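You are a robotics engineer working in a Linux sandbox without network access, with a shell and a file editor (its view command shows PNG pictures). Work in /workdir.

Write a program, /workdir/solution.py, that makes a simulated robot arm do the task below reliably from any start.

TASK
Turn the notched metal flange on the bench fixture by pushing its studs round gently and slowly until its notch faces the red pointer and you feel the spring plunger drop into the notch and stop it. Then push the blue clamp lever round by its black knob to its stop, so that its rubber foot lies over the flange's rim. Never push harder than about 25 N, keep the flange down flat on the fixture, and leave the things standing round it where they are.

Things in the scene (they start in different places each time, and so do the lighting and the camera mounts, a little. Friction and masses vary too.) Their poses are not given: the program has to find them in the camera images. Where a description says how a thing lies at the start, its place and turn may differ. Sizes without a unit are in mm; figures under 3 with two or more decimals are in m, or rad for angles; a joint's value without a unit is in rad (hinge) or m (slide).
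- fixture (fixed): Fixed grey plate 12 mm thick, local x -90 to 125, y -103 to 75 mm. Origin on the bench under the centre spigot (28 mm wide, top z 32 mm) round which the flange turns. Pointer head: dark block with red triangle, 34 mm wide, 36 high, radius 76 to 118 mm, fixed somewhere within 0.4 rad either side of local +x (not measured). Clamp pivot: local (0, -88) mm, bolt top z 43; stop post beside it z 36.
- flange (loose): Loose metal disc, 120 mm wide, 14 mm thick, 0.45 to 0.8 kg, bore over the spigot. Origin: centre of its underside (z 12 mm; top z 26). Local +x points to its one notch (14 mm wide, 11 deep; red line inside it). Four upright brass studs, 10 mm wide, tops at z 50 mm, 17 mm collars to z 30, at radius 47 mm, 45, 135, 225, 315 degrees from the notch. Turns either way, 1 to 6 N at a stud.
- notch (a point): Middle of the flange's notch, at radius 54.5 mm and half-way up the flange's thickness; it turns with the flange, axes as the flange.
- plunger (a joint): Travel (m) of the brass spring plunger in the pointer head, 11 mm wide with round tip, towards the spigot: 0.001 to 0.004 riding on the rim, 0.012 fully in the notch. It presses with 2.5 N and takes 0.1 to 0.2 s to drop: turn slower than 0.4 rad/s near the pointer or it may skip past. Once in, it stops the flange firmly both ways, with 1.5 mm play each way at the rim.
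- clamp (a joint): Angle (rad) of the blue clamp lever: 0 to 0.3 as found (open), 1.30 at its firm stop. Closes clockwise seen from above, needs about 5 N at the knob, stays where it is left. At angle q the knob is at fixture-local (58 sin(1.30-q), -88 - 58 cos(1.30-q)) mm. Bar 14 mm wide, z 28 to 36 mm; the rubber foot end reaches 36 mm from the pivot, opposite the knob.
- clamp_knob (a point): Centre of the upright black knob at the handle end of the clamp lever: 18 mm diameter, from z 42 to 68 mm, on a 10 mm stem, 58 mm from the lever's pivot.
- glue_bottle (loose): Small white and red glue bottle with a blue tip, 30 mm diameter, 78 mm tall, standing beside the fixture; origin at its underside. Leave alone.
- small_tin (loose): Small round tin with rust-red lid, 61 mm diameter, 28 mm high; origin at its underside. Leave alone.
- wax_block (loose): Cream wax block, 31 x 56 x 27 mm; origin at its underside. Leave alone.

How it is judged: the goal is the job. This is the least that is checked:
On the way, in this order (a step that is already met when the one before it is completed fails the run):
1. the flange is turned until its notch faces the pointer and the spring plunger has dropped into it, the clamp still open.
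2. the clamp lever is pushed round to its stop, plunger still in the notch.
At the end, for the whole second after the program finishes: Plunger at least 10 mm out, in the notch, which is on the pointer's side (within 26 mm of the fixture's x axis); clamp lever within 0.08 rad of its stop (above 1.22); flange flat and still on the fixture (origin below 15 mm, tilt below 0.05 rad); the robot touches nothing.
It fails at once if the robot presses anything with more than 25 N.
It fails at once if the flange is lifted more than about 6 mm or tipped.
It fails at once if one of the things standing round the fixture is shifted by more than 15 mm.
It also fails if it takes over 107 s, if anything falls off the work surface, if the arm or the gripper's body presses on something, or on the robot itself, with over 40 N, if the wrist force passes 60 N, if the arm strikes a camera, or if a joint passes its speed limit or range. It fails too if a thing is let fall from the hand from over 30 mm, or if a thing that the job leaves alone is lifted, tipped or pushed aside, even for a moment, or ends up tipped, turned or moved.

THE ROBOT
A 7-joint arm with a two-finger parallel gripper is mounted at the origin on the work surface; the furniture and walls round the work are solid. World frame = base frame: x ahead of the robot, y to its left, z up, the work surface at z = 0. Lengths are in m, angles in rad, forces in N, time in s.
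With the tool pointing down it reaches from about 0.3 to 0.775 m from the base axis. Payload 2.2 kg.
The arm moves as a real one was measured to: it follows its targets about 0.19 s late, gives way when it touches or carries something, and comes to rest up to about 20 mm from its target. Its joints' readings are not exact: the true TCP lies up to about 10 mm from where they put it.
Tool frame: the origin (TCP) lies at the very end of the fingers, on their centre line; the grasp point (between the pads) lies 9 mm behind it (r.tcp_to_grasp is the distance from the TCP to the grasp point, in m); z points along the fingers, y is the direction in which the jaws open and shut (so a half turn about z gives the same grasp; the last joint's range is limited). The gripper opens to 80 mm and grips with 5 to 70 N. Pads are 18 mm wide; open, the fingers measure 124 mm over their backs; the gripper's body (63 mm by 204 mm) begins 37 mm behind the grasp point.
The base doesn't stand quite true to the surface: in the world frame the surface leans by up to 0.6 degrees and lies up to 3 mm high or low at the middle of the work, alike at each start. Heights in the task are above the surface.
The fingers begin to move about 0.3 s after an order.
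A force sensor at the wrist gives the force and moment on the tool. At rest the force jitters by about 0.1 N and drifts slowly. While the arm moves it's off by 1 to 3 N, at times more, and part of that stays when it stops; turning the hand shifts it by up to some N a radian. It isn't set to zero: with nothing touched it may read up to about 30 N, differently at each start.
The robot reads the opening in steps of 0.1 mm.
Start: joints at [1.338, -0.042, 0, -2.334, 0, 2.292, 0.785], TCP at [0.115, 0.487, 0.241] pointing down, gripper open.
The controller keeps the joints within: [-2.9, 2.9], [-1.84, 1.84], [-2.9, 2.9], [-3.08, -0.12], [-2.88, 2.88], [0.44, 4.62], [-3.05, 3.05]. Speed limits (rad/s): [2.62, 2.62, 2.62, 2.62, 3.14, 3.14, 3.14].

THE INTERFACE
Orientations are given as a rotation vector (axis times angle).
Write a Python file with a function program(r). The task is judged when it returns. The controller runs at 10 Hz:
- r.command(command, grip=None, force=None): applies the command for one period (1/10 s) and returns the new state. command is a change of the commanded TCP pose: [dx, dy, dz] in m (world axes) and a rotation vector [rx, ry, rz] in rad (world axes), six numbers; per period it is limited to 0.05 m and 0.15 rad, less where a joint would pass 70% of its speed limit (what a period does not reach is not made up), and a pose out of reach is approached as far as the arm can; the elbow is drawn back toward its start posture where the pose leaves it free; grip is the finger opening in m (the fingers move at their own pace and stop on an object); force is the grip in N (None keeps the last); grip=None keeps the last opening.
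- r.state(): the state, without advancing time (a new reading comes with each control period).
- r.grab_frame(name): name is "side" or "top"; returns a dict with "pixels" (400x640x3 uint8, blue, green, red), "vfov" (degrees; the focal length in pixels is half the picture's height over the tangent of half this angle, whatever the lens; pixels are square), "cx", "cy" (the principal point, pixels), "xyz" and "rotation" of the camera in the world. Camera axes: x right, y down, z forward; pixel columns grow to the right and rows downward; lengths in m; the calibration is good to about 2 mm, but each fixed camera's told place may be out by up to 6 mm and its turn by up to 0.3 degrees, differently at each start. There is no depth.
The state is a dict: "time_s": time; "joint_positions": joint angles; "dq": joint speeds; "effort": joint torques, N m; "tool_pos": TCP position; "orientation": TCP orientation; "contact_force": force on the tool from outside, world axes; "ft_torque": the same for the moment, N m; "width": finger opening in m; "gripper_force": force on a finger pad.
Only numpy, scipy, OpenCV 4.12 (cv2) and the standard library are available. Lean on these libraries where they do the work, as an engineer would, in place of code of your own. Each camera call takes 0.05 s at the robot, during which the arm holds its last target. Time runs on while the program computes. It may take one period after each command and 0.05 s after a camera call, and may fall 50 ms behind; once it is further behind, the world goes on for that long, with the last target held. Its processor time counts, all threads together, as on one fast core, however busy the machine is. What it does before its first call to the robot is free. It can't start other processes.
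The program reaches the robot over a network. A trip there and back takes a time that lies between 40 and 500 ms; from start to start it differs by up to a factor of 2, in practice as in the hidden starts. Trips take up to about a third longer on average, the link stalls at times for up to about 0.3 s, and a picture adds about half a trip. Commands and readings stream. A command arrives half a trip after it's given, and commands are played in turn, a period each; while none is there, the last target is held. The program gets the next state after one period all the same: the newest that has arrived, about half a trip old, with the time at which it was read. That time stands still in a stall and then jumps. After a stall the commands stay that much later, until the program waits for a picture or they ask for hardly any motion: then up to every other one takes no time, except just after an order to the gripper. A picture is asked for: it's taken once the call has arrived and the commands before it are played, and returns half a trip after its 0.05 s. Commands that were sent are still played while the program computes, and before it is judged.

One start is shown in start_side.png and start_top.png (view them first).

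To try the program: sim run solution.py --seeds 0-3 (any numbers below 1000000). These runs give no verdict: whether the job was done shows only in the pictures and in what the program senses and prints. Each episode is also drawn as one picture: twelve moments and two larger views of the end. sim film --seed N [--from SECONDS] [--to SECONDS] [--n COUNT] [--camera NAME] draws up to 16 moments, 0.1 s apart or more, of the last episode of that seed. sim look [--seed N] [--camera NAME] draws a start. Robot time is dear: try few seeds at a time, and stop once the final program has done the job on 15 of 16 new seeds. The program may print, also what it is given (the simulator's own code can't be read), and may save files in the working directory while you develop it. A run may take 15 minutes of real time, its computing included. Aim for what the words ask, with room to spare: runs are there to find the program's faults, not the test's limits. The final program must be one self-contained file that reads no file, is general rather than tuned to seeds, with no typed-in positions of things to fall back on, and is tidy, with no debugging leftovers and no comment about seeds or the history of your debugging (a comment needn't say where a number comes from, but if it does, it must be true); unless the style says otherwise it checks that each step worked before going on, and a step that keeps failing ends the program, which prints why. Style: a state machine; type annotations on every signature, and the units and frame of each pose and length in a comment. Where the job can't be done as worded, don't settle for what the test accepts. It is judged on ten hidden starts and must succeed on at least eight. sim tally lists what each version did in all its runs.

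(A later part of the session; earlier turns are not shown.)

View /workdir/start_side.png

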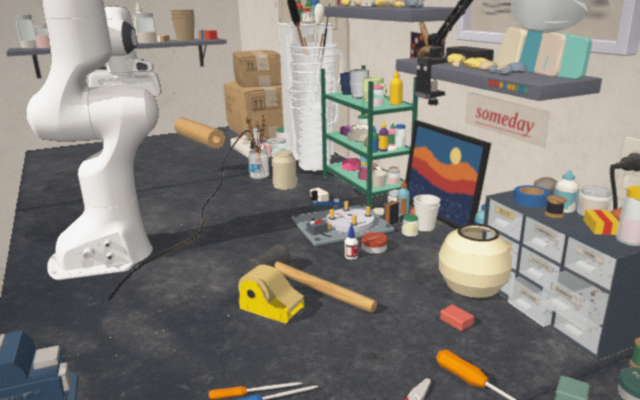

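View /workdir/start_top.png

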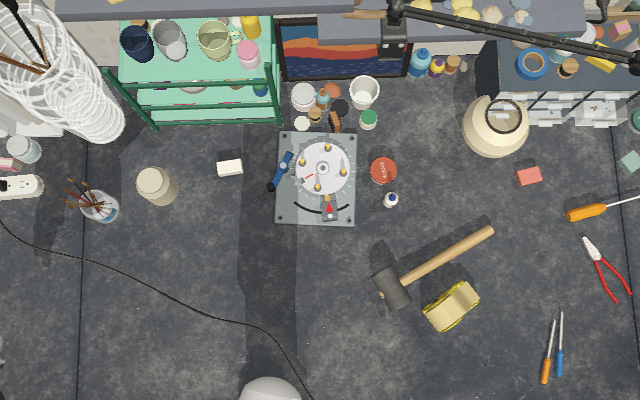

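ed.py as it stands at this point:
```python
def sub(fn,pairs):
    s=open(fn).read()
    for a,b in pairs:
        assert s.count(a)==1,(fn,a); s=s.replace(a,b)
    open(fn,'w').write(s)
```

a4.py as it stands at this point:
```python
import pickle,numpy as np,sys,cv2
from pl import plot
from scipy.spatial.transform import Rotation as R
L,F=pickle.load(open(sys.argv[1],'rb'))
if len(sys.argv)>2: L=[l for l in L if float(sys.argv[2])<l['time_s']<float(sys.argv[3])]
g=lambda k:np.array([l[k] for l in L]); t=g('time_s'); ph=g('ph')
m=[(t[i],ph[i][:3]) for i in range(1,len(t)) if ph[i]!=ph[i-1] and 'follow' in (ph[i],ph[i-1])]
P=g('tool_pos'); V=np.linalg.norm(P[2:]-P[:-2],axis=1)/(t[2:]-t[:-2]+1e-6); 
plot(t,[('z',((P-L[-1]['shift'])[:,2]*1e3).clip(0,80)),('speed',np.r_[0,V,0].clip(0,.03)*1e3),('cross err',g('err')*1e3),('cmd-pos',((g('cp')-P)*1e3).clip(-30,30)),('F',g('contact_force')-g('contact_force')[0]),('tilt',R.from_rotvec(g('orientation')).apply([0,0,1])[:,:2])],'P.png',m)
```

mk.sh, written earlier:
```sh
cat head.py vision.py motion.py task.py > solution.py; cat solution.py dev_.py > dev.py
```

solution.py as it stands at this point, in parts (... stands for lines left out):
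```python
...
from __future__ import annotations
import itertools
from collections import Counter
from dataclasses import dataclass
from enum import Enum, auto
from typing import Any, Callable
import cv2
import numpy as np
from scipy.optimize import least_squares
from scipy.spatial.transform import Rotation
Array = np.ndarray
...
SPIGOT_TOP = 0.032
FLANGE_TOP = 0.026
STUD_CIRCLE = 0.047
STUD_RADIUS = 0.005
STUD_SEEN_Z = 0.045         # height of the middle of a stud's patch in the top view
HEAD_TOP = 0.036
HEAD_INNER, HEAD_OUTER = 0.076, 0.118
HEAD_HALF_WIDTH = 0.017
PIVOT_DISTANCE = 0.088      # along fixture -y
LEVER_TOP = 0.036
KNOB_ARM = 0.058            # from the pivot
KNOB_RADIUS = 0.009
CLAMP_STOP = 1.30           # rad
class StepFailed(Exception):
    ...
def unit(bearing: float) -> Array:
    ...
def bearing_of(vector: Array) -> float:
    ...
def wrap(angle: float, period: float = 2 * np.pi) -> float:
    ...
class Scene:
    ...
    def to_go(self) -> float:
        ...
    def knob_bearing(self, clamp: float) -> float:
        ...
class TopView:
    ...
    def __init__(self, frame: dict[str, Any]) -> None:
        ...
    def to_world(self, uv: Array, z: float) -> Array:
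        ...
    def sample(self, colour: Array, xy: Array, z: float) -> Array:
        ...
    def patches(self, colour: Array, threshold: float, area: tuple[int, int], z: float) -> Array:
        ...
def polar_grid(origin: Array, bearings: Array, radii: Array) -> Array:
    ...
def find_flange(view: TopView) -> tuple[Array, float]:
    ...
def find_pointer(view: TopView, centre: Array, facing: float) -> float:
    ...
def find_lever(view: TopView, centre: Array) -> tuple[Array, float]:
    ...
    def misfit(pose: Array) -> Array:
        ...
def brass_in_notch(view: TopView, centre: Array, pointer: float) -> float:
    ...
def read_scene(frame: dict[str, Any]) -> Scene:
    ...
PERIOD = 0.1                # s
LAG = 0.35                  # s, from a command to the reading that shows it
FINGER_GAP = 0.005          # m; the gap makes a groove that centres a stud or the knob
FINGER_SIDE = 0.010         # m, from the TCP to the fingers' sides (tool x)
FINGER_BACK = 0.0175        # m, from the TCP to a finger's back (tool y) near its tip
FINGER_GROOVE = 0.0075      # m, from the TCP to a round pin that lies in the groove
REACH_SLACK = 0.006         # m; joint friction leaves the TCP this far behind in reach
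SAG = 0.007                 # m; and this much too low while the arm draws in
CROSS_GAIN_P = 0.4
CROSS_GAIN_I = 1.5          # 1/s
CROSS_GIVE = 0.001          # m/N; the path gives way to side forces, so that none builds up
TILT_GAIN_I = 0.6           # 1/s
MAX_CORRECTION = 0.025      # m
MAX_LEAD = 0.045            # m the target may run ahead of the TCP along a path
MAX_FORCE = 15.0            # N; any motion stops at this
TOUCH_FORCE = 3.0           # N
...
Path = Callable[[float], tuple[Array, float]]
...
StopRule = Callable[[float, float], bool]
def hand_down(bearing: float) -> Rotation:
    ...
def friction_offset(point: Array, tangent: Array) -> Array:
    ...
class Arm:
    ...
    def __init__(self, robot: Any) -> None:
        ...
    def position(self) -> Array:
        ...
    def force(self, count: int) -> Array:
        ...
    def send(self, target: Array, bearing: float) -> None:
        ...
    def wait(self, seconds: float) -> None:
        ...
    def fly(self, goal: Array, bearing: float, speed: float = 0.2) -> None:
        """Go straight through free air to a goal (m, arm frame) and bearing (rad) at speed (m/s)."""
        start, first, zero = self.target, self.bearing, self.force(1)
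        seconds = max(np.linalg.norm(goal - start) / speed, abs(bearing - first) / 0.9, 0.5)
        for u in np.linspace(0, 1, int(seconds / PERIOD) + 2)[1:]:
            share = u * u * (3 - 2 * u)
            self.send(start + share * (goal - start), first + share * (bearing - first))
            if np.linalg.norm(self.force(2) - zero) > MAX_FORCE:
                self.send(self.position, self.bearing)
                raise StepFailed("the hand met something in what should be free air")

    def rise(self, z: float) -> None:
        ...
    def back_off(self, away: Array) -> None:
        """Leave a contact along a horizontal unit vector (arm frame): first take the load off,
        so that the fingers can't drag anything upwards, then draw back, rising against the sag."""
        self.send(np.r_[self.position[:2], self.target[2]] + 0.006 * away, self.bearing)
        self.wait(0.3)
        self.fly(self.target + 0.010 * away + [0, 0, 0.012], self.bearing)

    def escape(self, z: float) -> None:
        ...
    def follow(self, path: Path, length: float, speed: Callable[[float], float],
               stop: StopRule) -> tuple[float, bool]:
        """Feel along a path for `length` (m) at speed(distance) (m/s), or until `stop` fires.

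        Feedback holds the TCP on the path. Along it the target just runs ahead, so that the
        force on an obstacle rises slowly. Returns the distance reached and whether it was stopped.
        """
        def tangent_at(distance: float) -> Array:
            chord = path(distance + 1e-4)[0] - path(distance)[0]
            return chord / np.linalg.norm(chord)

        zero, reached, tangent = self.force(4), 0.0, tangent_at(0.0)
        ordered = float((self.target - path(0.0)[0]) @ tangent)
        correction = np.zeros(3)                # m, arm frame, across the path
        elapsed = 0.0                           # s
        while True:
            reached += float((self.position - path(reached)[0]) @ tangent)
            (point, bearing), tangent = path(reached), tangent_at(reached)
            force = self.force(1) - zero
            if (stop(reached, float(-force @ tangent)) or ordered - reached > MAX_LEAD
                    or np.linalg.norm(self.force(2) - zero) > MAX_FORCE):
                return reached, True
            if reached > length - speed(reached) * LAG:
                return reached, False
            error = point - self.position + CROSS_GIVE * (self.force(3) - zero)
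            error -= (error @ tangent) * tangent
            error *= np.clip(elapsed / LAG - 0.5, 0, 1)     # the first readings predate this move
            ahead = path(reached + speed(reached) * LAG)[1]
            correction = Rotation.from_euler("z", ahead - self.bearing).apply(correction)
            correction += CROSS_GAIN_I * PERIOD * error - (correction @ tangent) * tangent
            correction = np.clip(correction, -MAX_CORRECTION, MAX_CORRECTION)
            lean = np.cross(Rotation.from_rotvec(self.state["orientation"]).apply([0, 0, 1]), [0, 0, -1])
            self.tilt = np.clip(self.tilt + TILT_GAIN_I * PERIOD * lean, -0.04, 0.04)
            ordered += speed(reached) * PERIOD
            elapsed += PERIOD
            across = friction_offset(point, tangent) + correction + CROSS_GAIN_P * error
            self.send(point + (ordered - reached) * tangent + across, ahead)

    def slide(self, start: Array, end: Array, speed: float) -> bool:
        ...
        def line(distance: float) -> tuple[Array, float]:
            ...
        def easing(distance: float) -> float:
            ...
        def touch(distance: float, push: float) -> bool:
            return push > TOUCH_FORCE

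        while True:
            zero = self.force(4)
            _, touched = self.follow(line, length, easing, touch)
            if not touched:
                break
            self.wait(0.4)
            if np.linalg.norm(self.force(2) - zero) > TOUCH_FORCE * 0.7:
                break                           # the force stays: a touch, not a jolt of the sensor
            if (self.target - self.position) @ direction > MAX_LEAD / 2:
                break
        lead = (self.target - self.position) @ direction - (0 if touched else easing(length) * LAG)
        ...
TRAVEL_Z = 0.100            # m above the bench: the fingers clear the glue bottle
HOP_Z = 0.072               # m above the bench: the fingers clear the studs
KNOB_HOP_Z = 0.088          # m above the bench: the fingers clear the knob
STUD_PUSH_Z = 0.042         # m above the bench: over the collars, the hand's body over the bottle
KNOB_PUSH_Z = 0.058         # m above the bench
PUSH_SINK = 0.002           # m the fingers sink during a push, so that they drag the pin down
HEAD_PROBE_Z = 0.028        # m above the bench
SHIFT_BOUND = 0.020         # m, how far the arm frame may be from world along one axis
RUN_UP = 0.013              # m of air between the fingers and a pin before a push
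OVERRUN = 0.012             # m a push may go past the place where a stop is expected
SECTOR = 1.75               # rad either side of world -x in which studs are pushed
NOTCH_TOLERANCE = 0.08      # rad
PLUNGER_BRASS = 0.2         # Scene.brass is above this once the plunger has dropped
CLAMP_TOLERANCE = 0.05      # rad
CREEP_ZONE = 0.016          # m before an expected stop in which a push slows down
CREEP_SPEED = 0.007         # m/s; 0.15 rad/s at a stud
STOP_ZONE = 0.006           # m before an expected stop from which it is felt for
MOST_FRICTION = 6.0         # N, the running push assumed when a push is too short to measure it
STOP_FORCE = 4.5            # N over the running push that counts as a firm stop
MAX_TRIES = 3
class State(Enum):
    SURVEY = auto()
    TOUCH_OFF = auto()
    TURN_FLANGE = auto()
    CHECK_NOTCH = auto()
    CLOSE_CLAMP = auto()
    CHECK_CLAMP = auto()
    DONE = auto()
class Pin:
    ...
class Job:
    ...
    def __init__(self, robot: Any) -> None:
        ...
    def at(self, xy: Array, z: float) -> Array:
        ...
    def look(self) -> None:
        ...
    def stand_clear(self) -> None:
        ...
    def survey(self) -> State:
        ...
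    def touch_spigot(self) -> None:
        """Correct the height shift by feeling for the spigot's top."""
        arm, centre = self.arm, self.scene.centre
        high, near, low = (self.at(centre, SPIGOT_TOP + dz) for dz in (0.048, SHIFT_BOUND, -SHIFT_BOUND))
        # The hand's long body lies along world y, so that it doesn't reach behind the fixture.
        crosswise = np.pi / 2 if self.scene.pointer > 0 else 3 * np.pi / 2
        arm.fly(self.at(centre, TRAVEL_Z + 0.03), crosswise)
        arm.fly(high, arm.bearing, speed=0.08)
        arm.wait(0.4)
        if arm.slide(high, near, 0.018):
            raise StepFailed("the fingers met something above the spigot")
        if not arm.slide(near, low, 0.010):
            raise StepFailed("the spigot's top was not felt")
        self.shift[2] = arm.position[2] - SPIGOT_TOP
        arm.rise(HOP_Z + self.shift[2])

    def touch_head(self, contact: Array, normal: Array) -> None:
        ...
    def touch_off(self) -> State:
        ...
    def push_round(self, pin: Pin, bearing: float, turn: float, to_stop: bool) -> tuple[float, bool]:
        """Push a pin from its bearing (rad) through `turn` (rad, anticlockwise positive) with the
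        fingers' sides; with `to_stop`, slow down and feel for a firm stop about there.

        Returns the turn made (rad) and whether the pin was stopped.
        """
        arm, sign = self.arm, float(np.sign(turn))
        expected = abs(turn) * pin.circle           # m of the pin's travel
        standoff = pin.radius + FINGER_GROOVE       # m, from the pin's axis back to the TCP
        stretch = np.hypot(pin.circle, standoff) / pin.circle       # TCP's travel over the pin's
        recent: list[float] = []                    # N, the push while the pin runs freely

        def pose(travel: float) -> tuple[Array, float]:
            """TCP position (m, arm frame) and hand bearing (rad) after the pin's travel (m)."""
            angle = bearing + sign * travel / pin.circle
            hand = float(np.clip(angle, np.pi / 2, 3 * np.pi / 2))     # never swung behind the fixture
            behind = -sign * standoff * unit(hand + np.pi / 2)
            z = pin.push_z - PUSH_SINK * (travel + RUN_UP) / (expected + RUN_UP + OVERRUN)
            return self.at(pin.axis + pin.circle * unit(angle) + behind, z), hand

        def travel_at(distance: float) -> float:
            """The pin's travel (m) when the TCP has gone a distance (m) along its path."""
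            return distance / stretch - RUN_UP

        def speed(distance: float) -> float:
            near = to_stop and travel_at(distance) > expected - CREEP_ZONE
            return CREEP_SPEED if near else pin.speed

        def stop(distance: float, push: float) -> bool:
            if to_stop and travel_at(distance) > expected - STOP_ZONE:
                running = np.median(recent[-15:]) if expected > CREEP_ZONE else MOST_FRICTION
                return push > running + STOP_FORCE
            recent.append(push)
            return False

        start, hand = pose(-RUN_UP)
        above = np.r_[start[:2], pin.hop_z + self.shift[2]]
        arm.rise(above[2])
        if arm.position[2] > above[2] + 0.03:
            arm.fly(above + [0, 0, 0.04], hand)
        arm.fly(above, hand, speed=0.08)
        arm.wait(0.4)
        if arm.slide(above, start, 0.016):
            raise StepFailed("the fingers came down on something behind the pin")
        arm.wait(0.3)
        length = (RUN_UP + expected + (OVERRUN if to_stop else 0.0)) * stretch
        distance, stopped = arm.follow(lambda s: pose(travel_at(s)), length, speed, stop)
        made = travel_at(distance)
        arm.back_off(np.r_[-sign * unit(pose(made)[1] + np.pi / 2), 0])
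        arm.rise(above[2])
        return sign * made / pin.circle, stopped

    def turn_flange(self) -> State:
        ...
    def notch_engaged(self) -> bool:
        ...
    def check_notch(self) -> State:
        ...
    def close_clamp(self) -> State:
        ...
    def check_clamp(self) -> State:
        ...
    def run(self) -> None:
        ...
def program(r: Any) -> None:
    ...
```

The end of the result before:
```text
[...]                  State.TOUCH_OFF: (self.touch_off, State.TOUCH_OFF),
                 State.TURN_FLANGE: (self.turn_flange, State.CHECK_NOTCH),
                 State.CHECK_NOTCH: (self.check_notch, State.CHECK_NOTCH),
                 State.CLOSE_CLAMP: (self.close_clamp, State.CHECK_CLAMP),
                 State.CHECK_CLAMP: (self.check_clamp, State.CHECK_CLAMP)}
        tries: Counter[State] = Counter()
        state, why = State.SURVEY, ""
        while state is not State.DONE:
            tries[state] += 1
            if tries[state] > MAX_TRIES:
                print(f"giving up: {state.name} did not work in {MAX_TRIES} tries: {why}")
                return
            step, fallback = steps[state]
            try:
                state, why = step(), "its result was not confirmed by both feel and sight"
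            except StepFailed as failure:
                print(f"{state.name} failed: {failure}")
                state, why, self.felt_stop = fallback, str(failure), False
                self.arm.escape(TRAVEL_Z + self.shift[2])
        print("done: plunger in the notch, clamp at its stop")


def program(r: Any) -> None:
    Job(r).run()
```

```bash
cd /workdir; python3 - <<'E'
from ed import sub
sub('task.py',[("TRAVEL_Z + 0.03), crosswise)","TRAVEL_Z + 0.03), crosswise, speed=0.16)"),
("        if arm.position[2] > above[2] + 0.03:\n","        if arm.position[2] > above[2] + 0.03:       # from far off, come in over everything\n"),
])
sub('motion.py',[("(point, bearing), tangent = path(reached), tangent_at(reached)","point, tangent = path(reached)[0], tangent_at(reached)"),
("        ordered = float((self.target - path(0.0)[0]) @ tangent)\n","        ordered = float((self.target - path(0.0)[0]) @ tangent)     # m, the target's distance along\n"),
("        def tangent_at(distance: float) -> Array:\n","        def tangent_at(distance: float) -> Array:\n            \"\"\"The path's unit direction (arm frame) at a distance (m).\"\"\"\n"),
("            if (self.target - self.position) @ direction > MAX_LEAD / 2:\n                break\n","            if (self.target - self.position) @ direction > MAX_LEAD / 2:\n                break                           # held back, whatever the sensor says\n"),
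("            ahead = path(reached + speed(reached) * LAG)[1]\n","            ahead = path(reached + speed(reached) * LAG)[1]     # rad, the hand's next bearing\n"),
])
E
sh mk.sh
cat > chk.py <<'E'
import pickle,glob,numpy as np,cv2
from solution import *
T=[]
for fn in sorted(glob.glob('data/r_*')):
    L,F=pickle.load(open(fn,'rb')); g=lambda k:np.array([l[k] for l in L]); s=read_scene(F[0])
    P=g('tool_pos')-L[-1]['shift']; Fo=g('contact_force')-np.median(g('contact_force'),0); ph=g('ph'); t=g('time_s')
    rad=np.linalg.norm(P[:,:2]-s.centre,axis=1); st=(ph=='follow')&(abs(rad-.049)<.008)&(P[:,2]<.047)
    fly=(ph=='fly')&np.roll(ph=='fly',3)
    Fm=cv2.medianBlur(Fo.astype('f4')[:,None,:],3)[:,0]
    print(fn,'stud z %.0f..%.0f'%(P[st,2].min()*1e3,P[st,2].max()*1e3),'rad %.0f..%.0f'%(rad[st].min()*1e3,rad[st].max()*1e3),'Fz min %.1f'%Fm[st,2].min(),'max F in flight %.1f'%np.linalg.norm(Fm[fly],axis=1).max())
    d=cv2.addWeighted(F[0]['pixels'],.5,F[-1]['pixels'],.5,0)[90:290,130:490]; T.append(cv2.resize(d,None,fx=1.7,fy=1.7))
cv2.imwrite('T.png',np.vstack([np.hstack(T[i:i+3]) for i in (0,3)]))
E
python3 chk.py
cat > flt_.py <<'E'

class Faulty(Job):
    n=0
    def push_round(self,pin,bearing,turn,to_stop):
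        self.n+=1
        if self.n in (1,3): turn*=0.5     # first try of each push falls short
        return super().push_round(pin,bearing,turn,to_stop)
class Faulty2(Job):
    once=False
    def touch_head(self,contact,normal):
        if not self.once: self.once=True; self.shift[:2]-=0.024*normal   # land on the head
        return super().touch_head(contact,normal)
def program(r): CLS(r).run()
E
(cat solution.py flt_.py; echo CLS=Faulty) > flt1.py; (cat solution.py flt_.py; echo CLS=Faulty2) > flt2.py; sim run flt1.py --seeds 9; sim run flt2.py --seeds 9
```

View /workdir/T.png

```text
data/r_485_-8.pkl stud z 40..46 rad 47..51 Fz min -2.0 max F in flight 7.7
data/r_493_43.pkl stud z 41..47 rad 47..54 Fz min -1.1 max F in flight 2.6
data/r_497_167.pkl stud z 41..43 rad 47..51 Fz min -0.7 max F in flight 4.6
data/r_515_276.pkl stud z 40..46 rad 48..50 Fz min -1.6 max F in flight 4.8
data/r_517_232.pkl stud z 39..47 rad 45..52 Fz min -1.3 max F in flight 4.7
data/r_530_162.pkl stud z 37..46 rad 47..51 Fz min -0.5 max F in flight 4.1
data/r_546_156.pkl stud z 37..45 rad 47..52 Fz min -3.0 max F in flight 2.3
seed 9: ran (92.93 s)
  peaks (forces smoothed over 0.04 s; joint_speed as a share of its limit): {'wrist_N': 11.42, 'joint_speed': 0.42}
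  printed:
    arm frame shifted by [-1.4 -5.3  7.8] mm
    flange did not stop, 0.299 rad from the pointer by feel
    notch seen 0.276 rad from the pointer, plunger not in
    flange stopped, -0.061 rad from the pointer by feel
    notch seen -0.026 rad from the pointer, plunger in
    lever did not stop at 0.946 rad by feel
    lever seen at 0.992 rad
    lever stopped at 1.302 rad by feel
    lever seen at 1.307 rad
    done: plunger in the notch, clamp at its stop
seed 9 drawn, picture: /workdir/pics/film_65_9.png
1 run
seed 9: ran (96.32 s)
  peaks (forces smoothed over 0.04 s; joint_speed as a share of its limit): {'wrist_N': 11.64, 'joint_speed': 0.43}
  printed:
    TOUCH_OFF failed: the fingers came down on the pointer head
    TOUCH_OFF failed: the fingers came down on the pointer head
    arm frame shifted by [-1.5 -5.4  7.9] mm
    flange stopped, -0.053 rad from the pointer by feel
    notch seen -0.027 rad from the pointer, plunger in
    lever stopped at 1.294 rad by feel
    lever seen at 1.305 rad
    done: plunger in the notch, clamp at its stop
seed 9 drawn, picture: /workdir/pics/film_66_9.png
1 run
```

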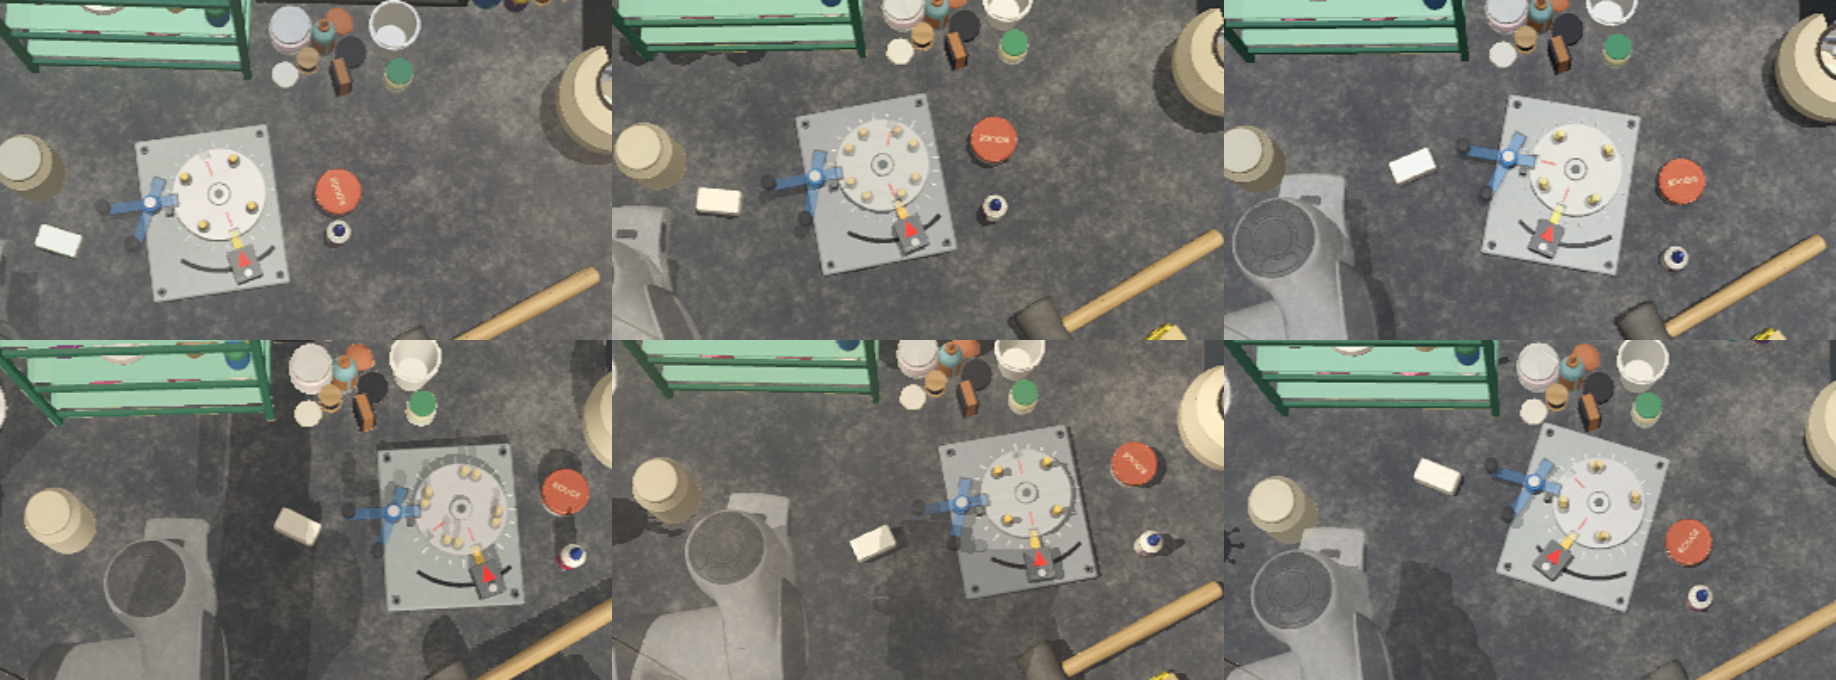

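```bash
cd /workdir; python3 a4.py data/r_485_-8.pkl; python3 - <<'E'
import pickle,numpy as np
np.set_printoptions(precision=3,suppress=True)
L,F=pickle.load(open('data/r_485_-8.pkl','rb')); f0=np.median([l['contact_force'] for l in L],0)
for l in L:
    if l['ph']=='fly' and np.linalg.norm(l['contact_force']-f0)>4.5: print(round(l['time_s'],1),l['tool_pos'],(l['contact_force']-f0).round(1),np.abs(l['dq']).max().round(2))
E
```

View /workdir/P.png

```text
9.0 [0.486 0.008 0.039] [-5.1  0.1 11. ] 0.02
9.1 [0.486 0.008 0.039] [-4.9  0.2 11.3] 0.02
9.2 [0.486 0.008 0.039] [-5.   0.1 10.9] 0.02
9.3 [0.486 0.008 0.039] [-4.1  0.1  6.5] 0.03
9.4 [0.486 0.008 0.039] [-3.6 -0.   4.7] 0.03
```

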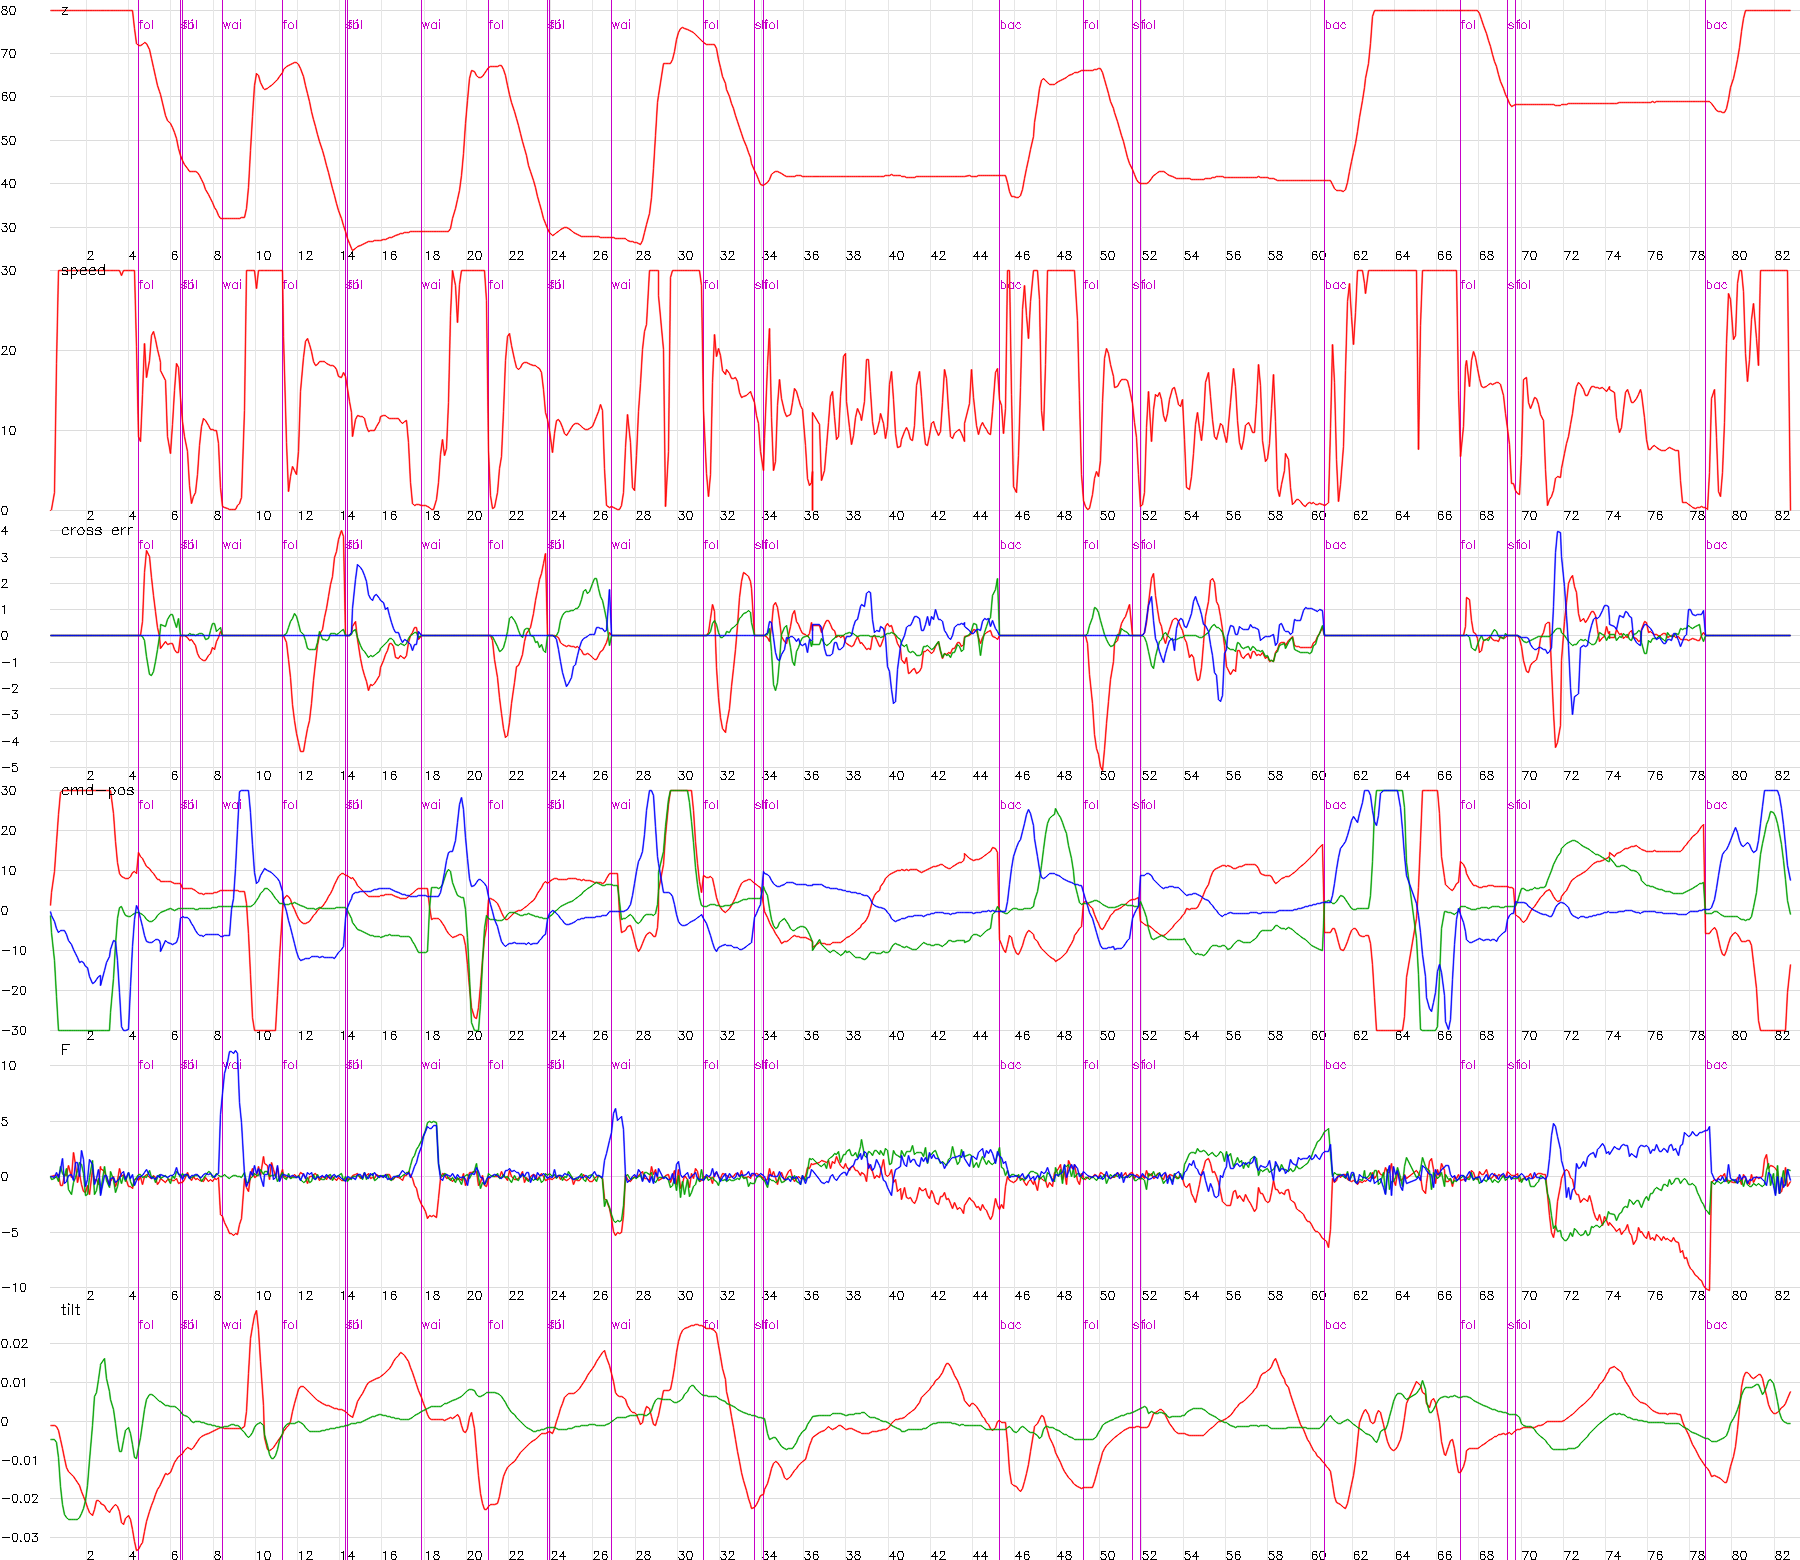

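```bash
cd /workdir; python3 - <<'E'
from ed import sub
sub('motion.py',[
("        start, first, zero = self.target, self.bearing, self.force(1)\n","        start, first = self.target, self.bearing\n        # N, arm frame: the usual reading, and the last one, which may hold a contact being left.\n        harmless = np.array([self.force(len(self.forces)), self.force(1)])\n"),
("            if np.linalg.norm(self.force(2) - zero) > MAX_FORCE:\n                self.send(self.position","            if np.linalg.norm(self.force(2) - harmless, axis=1).min() > MAX_FORCE:\n                self.send(self.position"),
("        self.send(np.r_[self.position[:2], self.target[2]] + 0.006 * away, self.bearing)\n","        sag = friction_offset(self.position, away)[2]\n        self.send(self.position + 0.006 * away + [0, 0, 0.7 * sag], self.bearing)\n"),
("so that the fingers can't drag anything upwards, then draw back, rising against the sag.","so that the fingers can't drag anything upwards, then draw back and up."),
])
E
sh mk.sh; sim run solution.py --seeds 2001-2004
```

```text
seed 2001: ran (70.93 s, 0.05 s of it while the program computed)
  peaks (forces smoothed over 0.04 s; joint_speed as a share of its limit): {'wrist_N': 11.51, 'joint_speed': 0.42}
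  printed:
    arm frame shifted by [ 4.5 -9.8  7.5] mm
    flange stopped, -0.055 rad from the pointer by feel
    notch seen -0.017 rad from the pointer, plunger in
    lever stopped at 1.317 rad by feel
    lever seen at 1.306 rad
    done: plunger in the notch, clamp at its stop
seed 2002: ran (70.6 s, 0.09 s of it while the program computed)
  peaks (forces smoothed over 0.04 s; joint_speed as a share of its limit): {'wrist_N': 11.69, 'joint_speed': 0.38}
  printed:
    arm frame shifted by [ 5.  -7.5  7.1] mm
    flange stopped, 0.016 rad from the pointer by feel
    notch seen 0.014 rad from the pointer, plunger in
    lever stopped at 1.304 rad by feel
    lever seen at 1.303 rad
    done: plunger in the notch, clamp at its stop
seed 2003: ran (69.38 s)
  peaks (forces smoothed over 0.04 s; joint_speed as a share of its limit): {'wrist_N': 11.77, 'joint_speed': 0.4}
  printed:
    arm frame shifted by [ 9.9 -2.8  6.7] mm
    flange stopped, 0.041 rad from the pointer by feel
    notch seen 0.028 rad from the pointer, plunger in
    lever stopped at 1.342 rad by feel
    lever seen at 1.304 rad
    done: plunger in the notch, clamp at its stop
seed 2004: ran (86.57 s)
  peaks (forces smoothed over 0.04 s; joint_speed as a share of its limit): {'wrist_N': 11.28, 'joint_speed': 0.44}
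  printed:
    arm frame shifted by [ 2.1 -7.5  7.5] mm
    flange stopped, -0.028 rad from the pointer by feel
    notch seen -0.023 rad from the pointer, plunger in
    lever stopped at 1.341 rad by feel
    lever seen at 1.318 rad
    done: plunger in the notch, clamp at its stop
seed 2001 drawn, picture: /workdir/pics/film_70_2001.png
seed 2002 drawn, picture: /workdir/pics/film_70_2002.png
seed 2003 drawn, picture: /workdir/pics/film_70_2003.png
seed 2004 drawn, picture: /workdir/pics/film_70_2004.png
4 run
```

```bash
cd /workdir; sim run solution.py --seeds 2005-2010 | grep -v drawn
```

```text
seed 2005: ran (72.96 s)
  peaks (forces smoothed over 0.04 s; joint_speed as a share of its limit): {'wrist_N': 11.6, 'joint_speed': 0.41}
  printed:
    arm frame shifted by [ 3.3 -6.9  7.5] mm
    flange stopped, -0.046 rad from the pointer by feel
    notch seen -0.021 rad from the pointer, plunger in
    lever stopped at 1.312 rad by feel
    lever seen at 1.305 rad
    done: plunger in the notch, clamp at its stop
seed 2006: ran (83.43 s, 0.1 s of it while the program computed)
  peaks (forces smoothed over 0.04 s; joint_speed as a share of its limit): {'wrist_N': 11.38, 'joint_speed': 0.42}
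  printed:
    arm frame shifted by [-4.1 -5.5  7.8] mm
    flange stopped, 0.043 rad from the pointer by feel
    notch seen 0.029 rad from the pointer, plunger in
    lever stopped at 1.322 rad by feel
    lever seen at 1.301 rad
    done: plunger in the notch, clamp at its stop
seed 2007: ran (69.46 s, 0.07 s of it while the program computed)
  peaks (forces smoothed over 0.04 s; joint_speed as a share of its limit): {'wrist_N': 12.19, 'joint_speed': 0.43}
  printed:
    arm frame shifted by [ 3.7 -6.5  7.8] mm
    flange stopped, 0.005 rad from the pointer by feel
    notch seen 0.030 rad from the pointer, plunger in
    lever stopped at 1.329 rad by feel
    lever seen at 1.303 rad
    done: plunger in the notch, clamp at its stop
seed 2008: ran (69.13 s, 0.08 s of it while the program computed)
  peaks (forces smoothed over 0.04 s; joint_speed as a share of its limit): {'wrist_N': 11.71, 'joint_speed': 0.41}
  printed:
    arm frame shifted by [9.2 1.8 7.3] mm
    flange stopped, -0.057 rad from the pointer by feel
    notch seen -0.034 rad from the pointer, plunger in
    lever stopped at 1.287 rad by feel
    lever seen at 1.303 rad
    done: plunger in the notch, clamp at its stop
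seed 2009: ran (71.87 s)
  peaks (forces smoothed over 0.04 s; joint_speed as a share of its limit): {'wrist_N': 11.31, 'joint_speed': 0.43}
  printed:
    arm frame shifted by [ 9.5 -7.   7. ] mm
    flange stopped, 0.008 rad from the pointer by feel
    notch seen 0.023 rad from the pointer, plunger in
    lever stopped at 1.291 rad by feel
    lever seen at 1.310 rad
    done: plunger in the notch, clamp at its stop
seed 2010: ran (68.55 s)
  peaks (forces smoothed over 0.04 s; joint_speed as a share of its limit): {'wrist_N': 11.71, 'joint_speed': 0.43}
  printed:
    arm frame shifted by [11.8 -6.6  7. ] mm
    flange stopped, -0.069 rad from the pointer by feel
    notch seen -0.035 rad from the pointer, plunger in
    lever stopped at 1.283 rad by feel
    lever seen at 1.307 rad
    done: plunger in the notch, clamp at its stop
6 run
```

```bash
cd /workdir; sim run solution.py --seeds 2011-2016 | grep -v drawn
python3 - <<'E'
import cv2,glob,numpy as np
T=[]
for s in range(2001,2017):
    im=cv2.imread(sorted(glob.glob(f'pics/film_*_{s}.png'))[-1]); c=cv2.resize(im[795:985,190:450],None,fx=1.85,fy=1.85,interpolation=cv2.INTER_CUBIC)
    c=np.clip(c*1.4,0,255).astype('u1'); cv2.putText(c,str(s),(5,20),0,.7,(0,255,255),2); T.append(c)
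cv2.imwrite('T.png',np.vstack([np.hstack(T[i:i+4]) for i in range(0,16,4)]))
E
sim tally | tail -30; sed -n 1,30p solution.py; grep -n "open(\|pickle\|seed" solution.py; awk 'length>110' solution.py | wc -l
```

View /workdir/T.png

```text
seed 2011: ran (69.11 s, 0.53 s of it while the program computed)
  peaks (forces smoothed over 0.04 s; joint_speed as a share of its limit): {'wrist_N': 11.54, 'joint_speed': 0.42}
  printed:
    arm frame shifted by [ 4.1 -2.3  7.7] mm
    flange stopped, -0.045 rad from the pointer by feel
    notch seen -0.028 rad from the pointer, plunger in
    lever stopped at 1.313 rad by feel
    lever seen at 1.316 rad
    done: plunger in the notch, clamp at its stop
seed 2012: ran (83.57 s, 0.6 s of it while the program computed)
  peaks (forces smoothed over 0.04 s; joint_speed as a share of its limit): {'wrist_N': 11.9, 'joint_speed': 0.44}
  printed:
    arm frame shifted by [ 9.8 -0.4  6.7] mm
    flange stopped, 0.022 rad from the pointer by feel
    notch seen 0.027 rad from the pointer, plunger in
    lever stopped at 1.290 rad by feel
    lever seen at 1.305 rad
    done: plunger in the notch, clamp at its stop
seed 2013: ran (68.44 s, 0.58 s of it while the program computed)
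  peaks (forces smoothed over 0.04 s; joint_speed as a share of its limit): {'wrist_N': 12.49, 'joint_speed': 0.43}
  printed:
    arm frame shifted by [ 3.  -0.2  7.7] mm
    flange stopped, -0.048 rad from the pointer by feel
    notch seen -0.022 rad from the pointer, plunger in
    lever stopped at 1.315 rad by feel
    lever seen at 1.302 rad
    done: plunger in the notch, clamp at its stop
seed 2014: ran (73.43 s, 0.19 s of it while the program computed)
  peaks (forces smoothed over 0.04 s; joint_speed as a share of its limit): {'wrist_N': 11.74, 'joint_speed': 0.47}
  printed:
    arm frame shifted by [5.7 2.5 7.4] mm
    flange stopped, -0.036 rad from the pointer by feel
    notch seen -0.019 rad from the pointer, plunger in
    lever stopped at 1.343 rad by feel
    lever seen at 1.319 rad
    done: plunger in the notch, clamp at its stop
seed 2015: ran (68.74 s)
  peaks (forces smoothed over 0.04 s; joint_speed as a share of its limit): {'wrist_N': 11.41, 'joint_speed': 0.46}
  printed:
    arm frame shifted by [ 0.5 -3.5  7.4] mm
    flange stopped, -0.037 rad from the pointer by feel
    notch seen -0.024 rad from the pointer, plunger in
    lever stopped at 1.292 rad by feel
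    lever seen at 1.303 rad
    done: plunger in the notch, clamp at its stop
seed 2016: ran (82.65 s)
  peaks (forces smoothed over 0.04 s; joint_speed as a share of its limit): {'wrist_N': 11.8, 'joint_speed': 0.41}
  printed:
    arm frame shifted by [-1.5  0.7  7.8] mm
    flange stopped, -0.056 rad from the pointer by feel
    notch seen -0.029 rad from the pointer, plunger in
    lever stopped at 1.281 rad by feel
    lever seen at 1.305 rad
    done: plunger in the notch, clamp at its stop
6 run
version 1, grab.py: 2 runs, on seeds 0-1; peak wrist force 0 N, highest fall 0 mm, largest shift of a thing to be left alone 0 mm
version 2, grab.py: 10 runs, on seeds 2-11; peak wrist force 0 N, highest fall 0 mm, largest shift of a thing to be left alone 0 mm
version 3, e1.py: 1 runs, on seeds 0; peak wrist force 15 N, highest fall 0 mm, largest shift of a thing to be left alone 0 mm
version 4, dev.py: 1 runs, on seeds 0; peak wrist force 12 N, highest fall 0 mm, largest shift of a thing to be left alone 0 mm
version 5, e2.py: 1 runs, on seeds 5; peak wrist force 10 N, highest fall 0 mm, largest shift of a thing to be left alone 0 mm
version 6, dev.py: 3 runs, on seeds 0-1,9; peak wrist force 11 N, highest fall 0 mm, largest shift of a thing to be left alone 0 mm
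version 7, dev.py: 3 runs, on seeds 0-1,7; peak wrist force 12 N, highest fall 0 mm, largest shift of a thing to be left alone 0 mm
version 8, grab.py: 40 runs, on seeds 100-139; peak wrist force 0 N, highest fall 0 mm, largest shift of a thing to be left alone 0 mm
version 9, dev.py: 3 runs, on seeds 111,116,135; peak wrist force 12 N, highest fall 0 mm, largest shift of a thing to be left alone 0 mm
version 10, flt1.py: 1 runs, on seeds 9; peak wrist force 11 N, highest fall 0 mm, largest shift of a thing to be left alone 0 mm
version 11, flt2.py: 1 runs, on seeds 9; peak wrist force 12 N, highest fall 0 mm, largest shift of a thing to be left alone 0 mm
version 12, solution.py as it stands: 16 runs, on seeds 2001-2016; peak wrist force 12 N, highest fall 0 mm, largest shift of a thing to be left alone 0 mm
"""Index a notched flange against its spring plunger, then close the clamp lever.

Units are m, rad, N and s. Frames:
  world   the robot's base frame, as the top camera sees things in it;
  arm     the same frame as the joint readings give it; it differs from world by a
          small shift, which is found by touching the spigot and the pointer head;
  fixture origin on the bench under the spigot, +x towards the middle of the pointer's slot.
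A "bearing" is an angle about world +z, anticlockwise from world +x.
"""
from __future__ import annotations

import itertools
from collections import Counter
from dataclasses import dataclass
from enum import Enum, auto
from typing import Any, Callable

import cv2
import numpy as np
from scipy.optimize import least_squares
from scipy.spatial.transform import Rotation

Array = np.ndarray

# The parts (m; heights above the bench, radii from the spigot's axis).
SPIGOT_TOP = 0.032
FLANGE_TOP = 0.026
STUD_CIRCLE = 0.047
STUD_RADIUS = 0.005
STUD_SEEN_Z = 0.045         # height of the middle of a stud's patch in the top view
1
```

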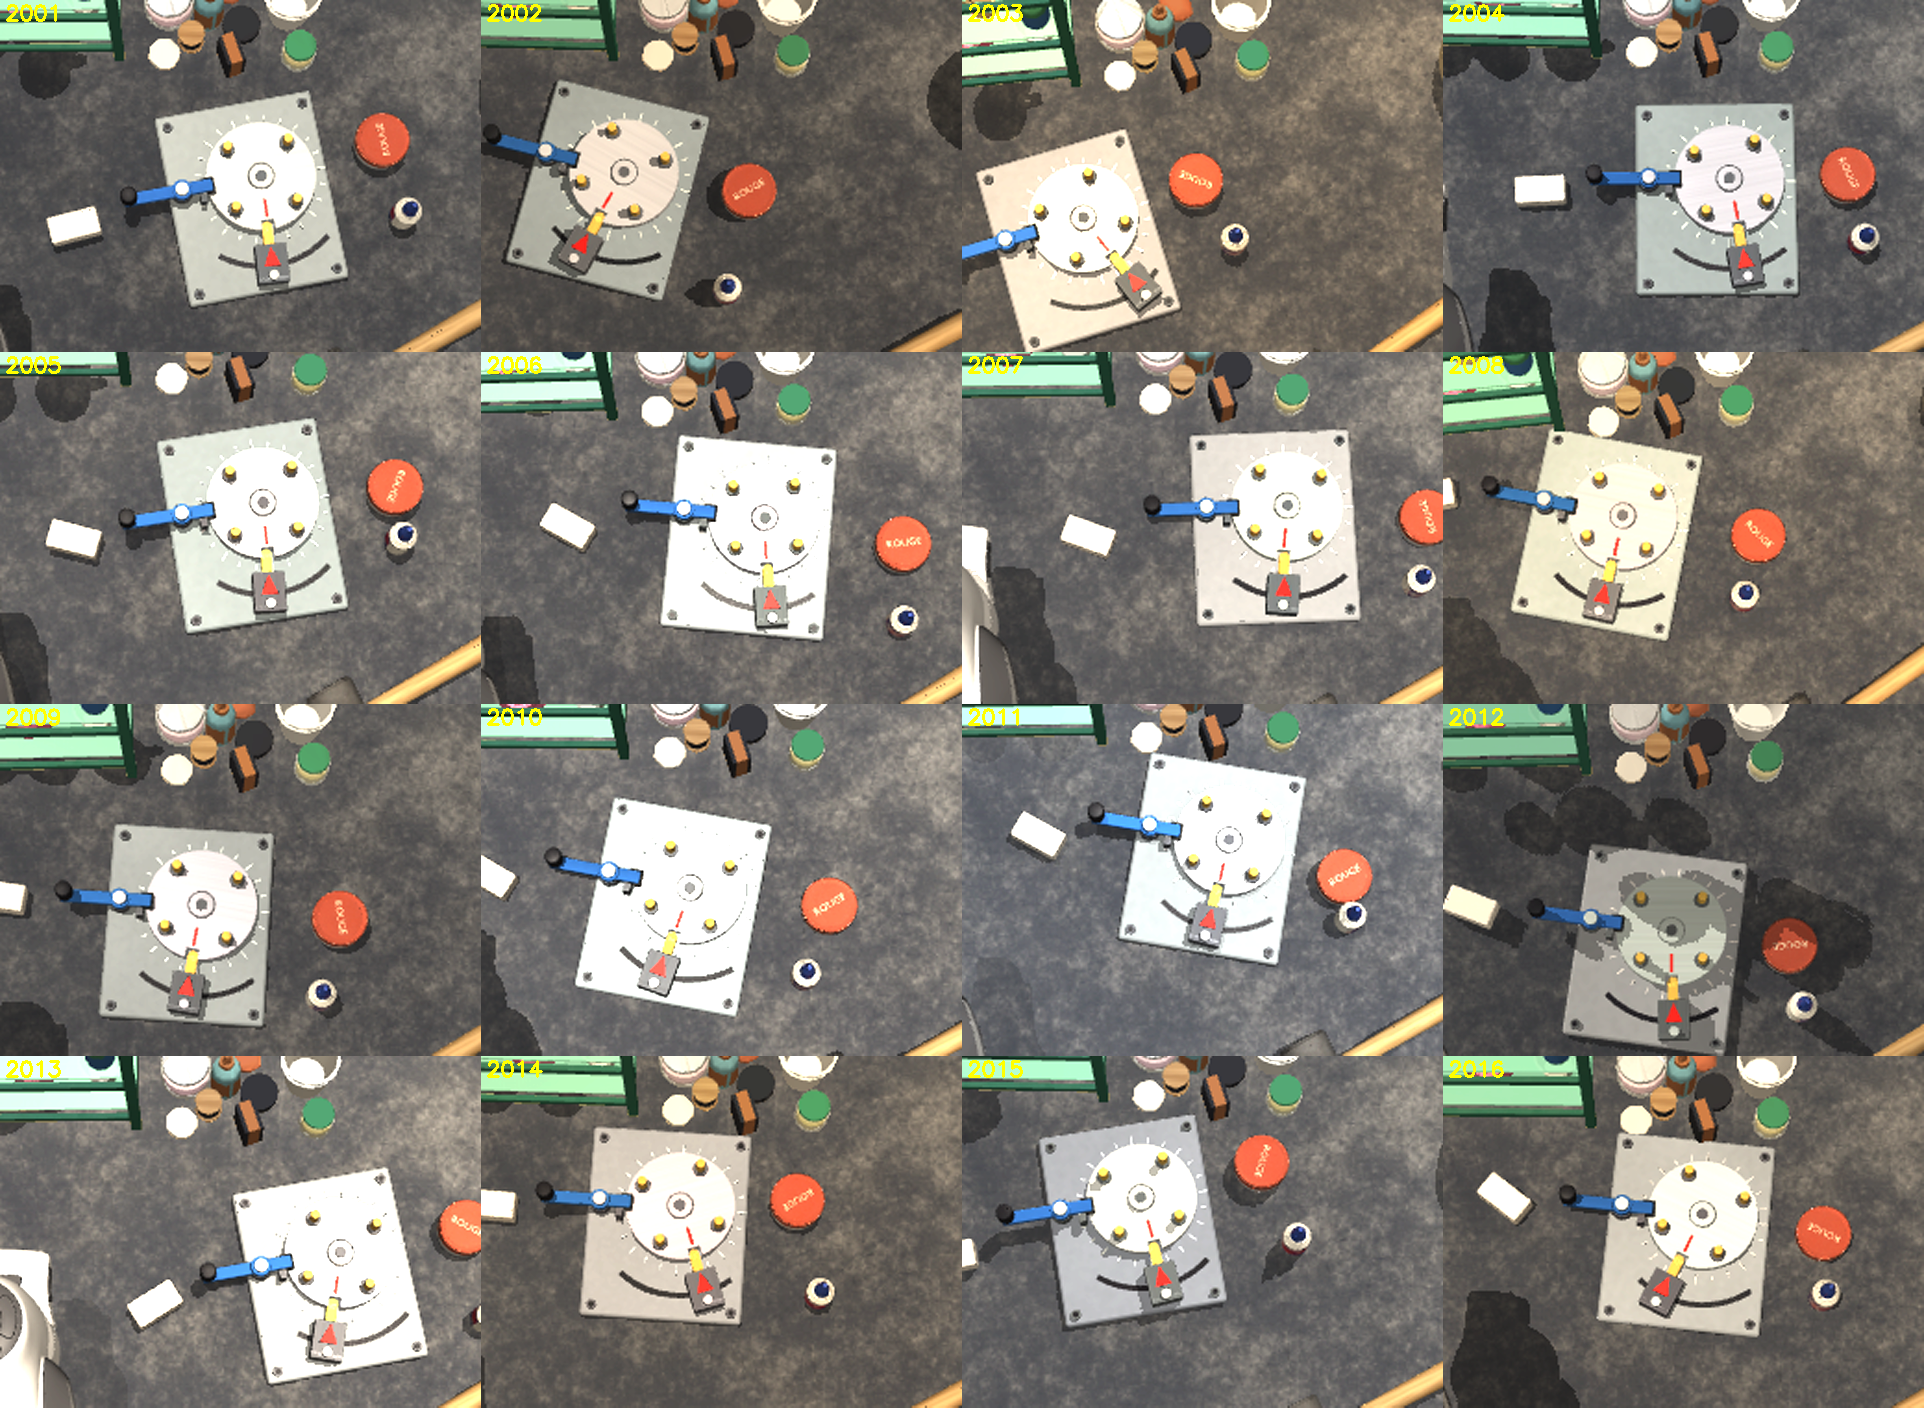

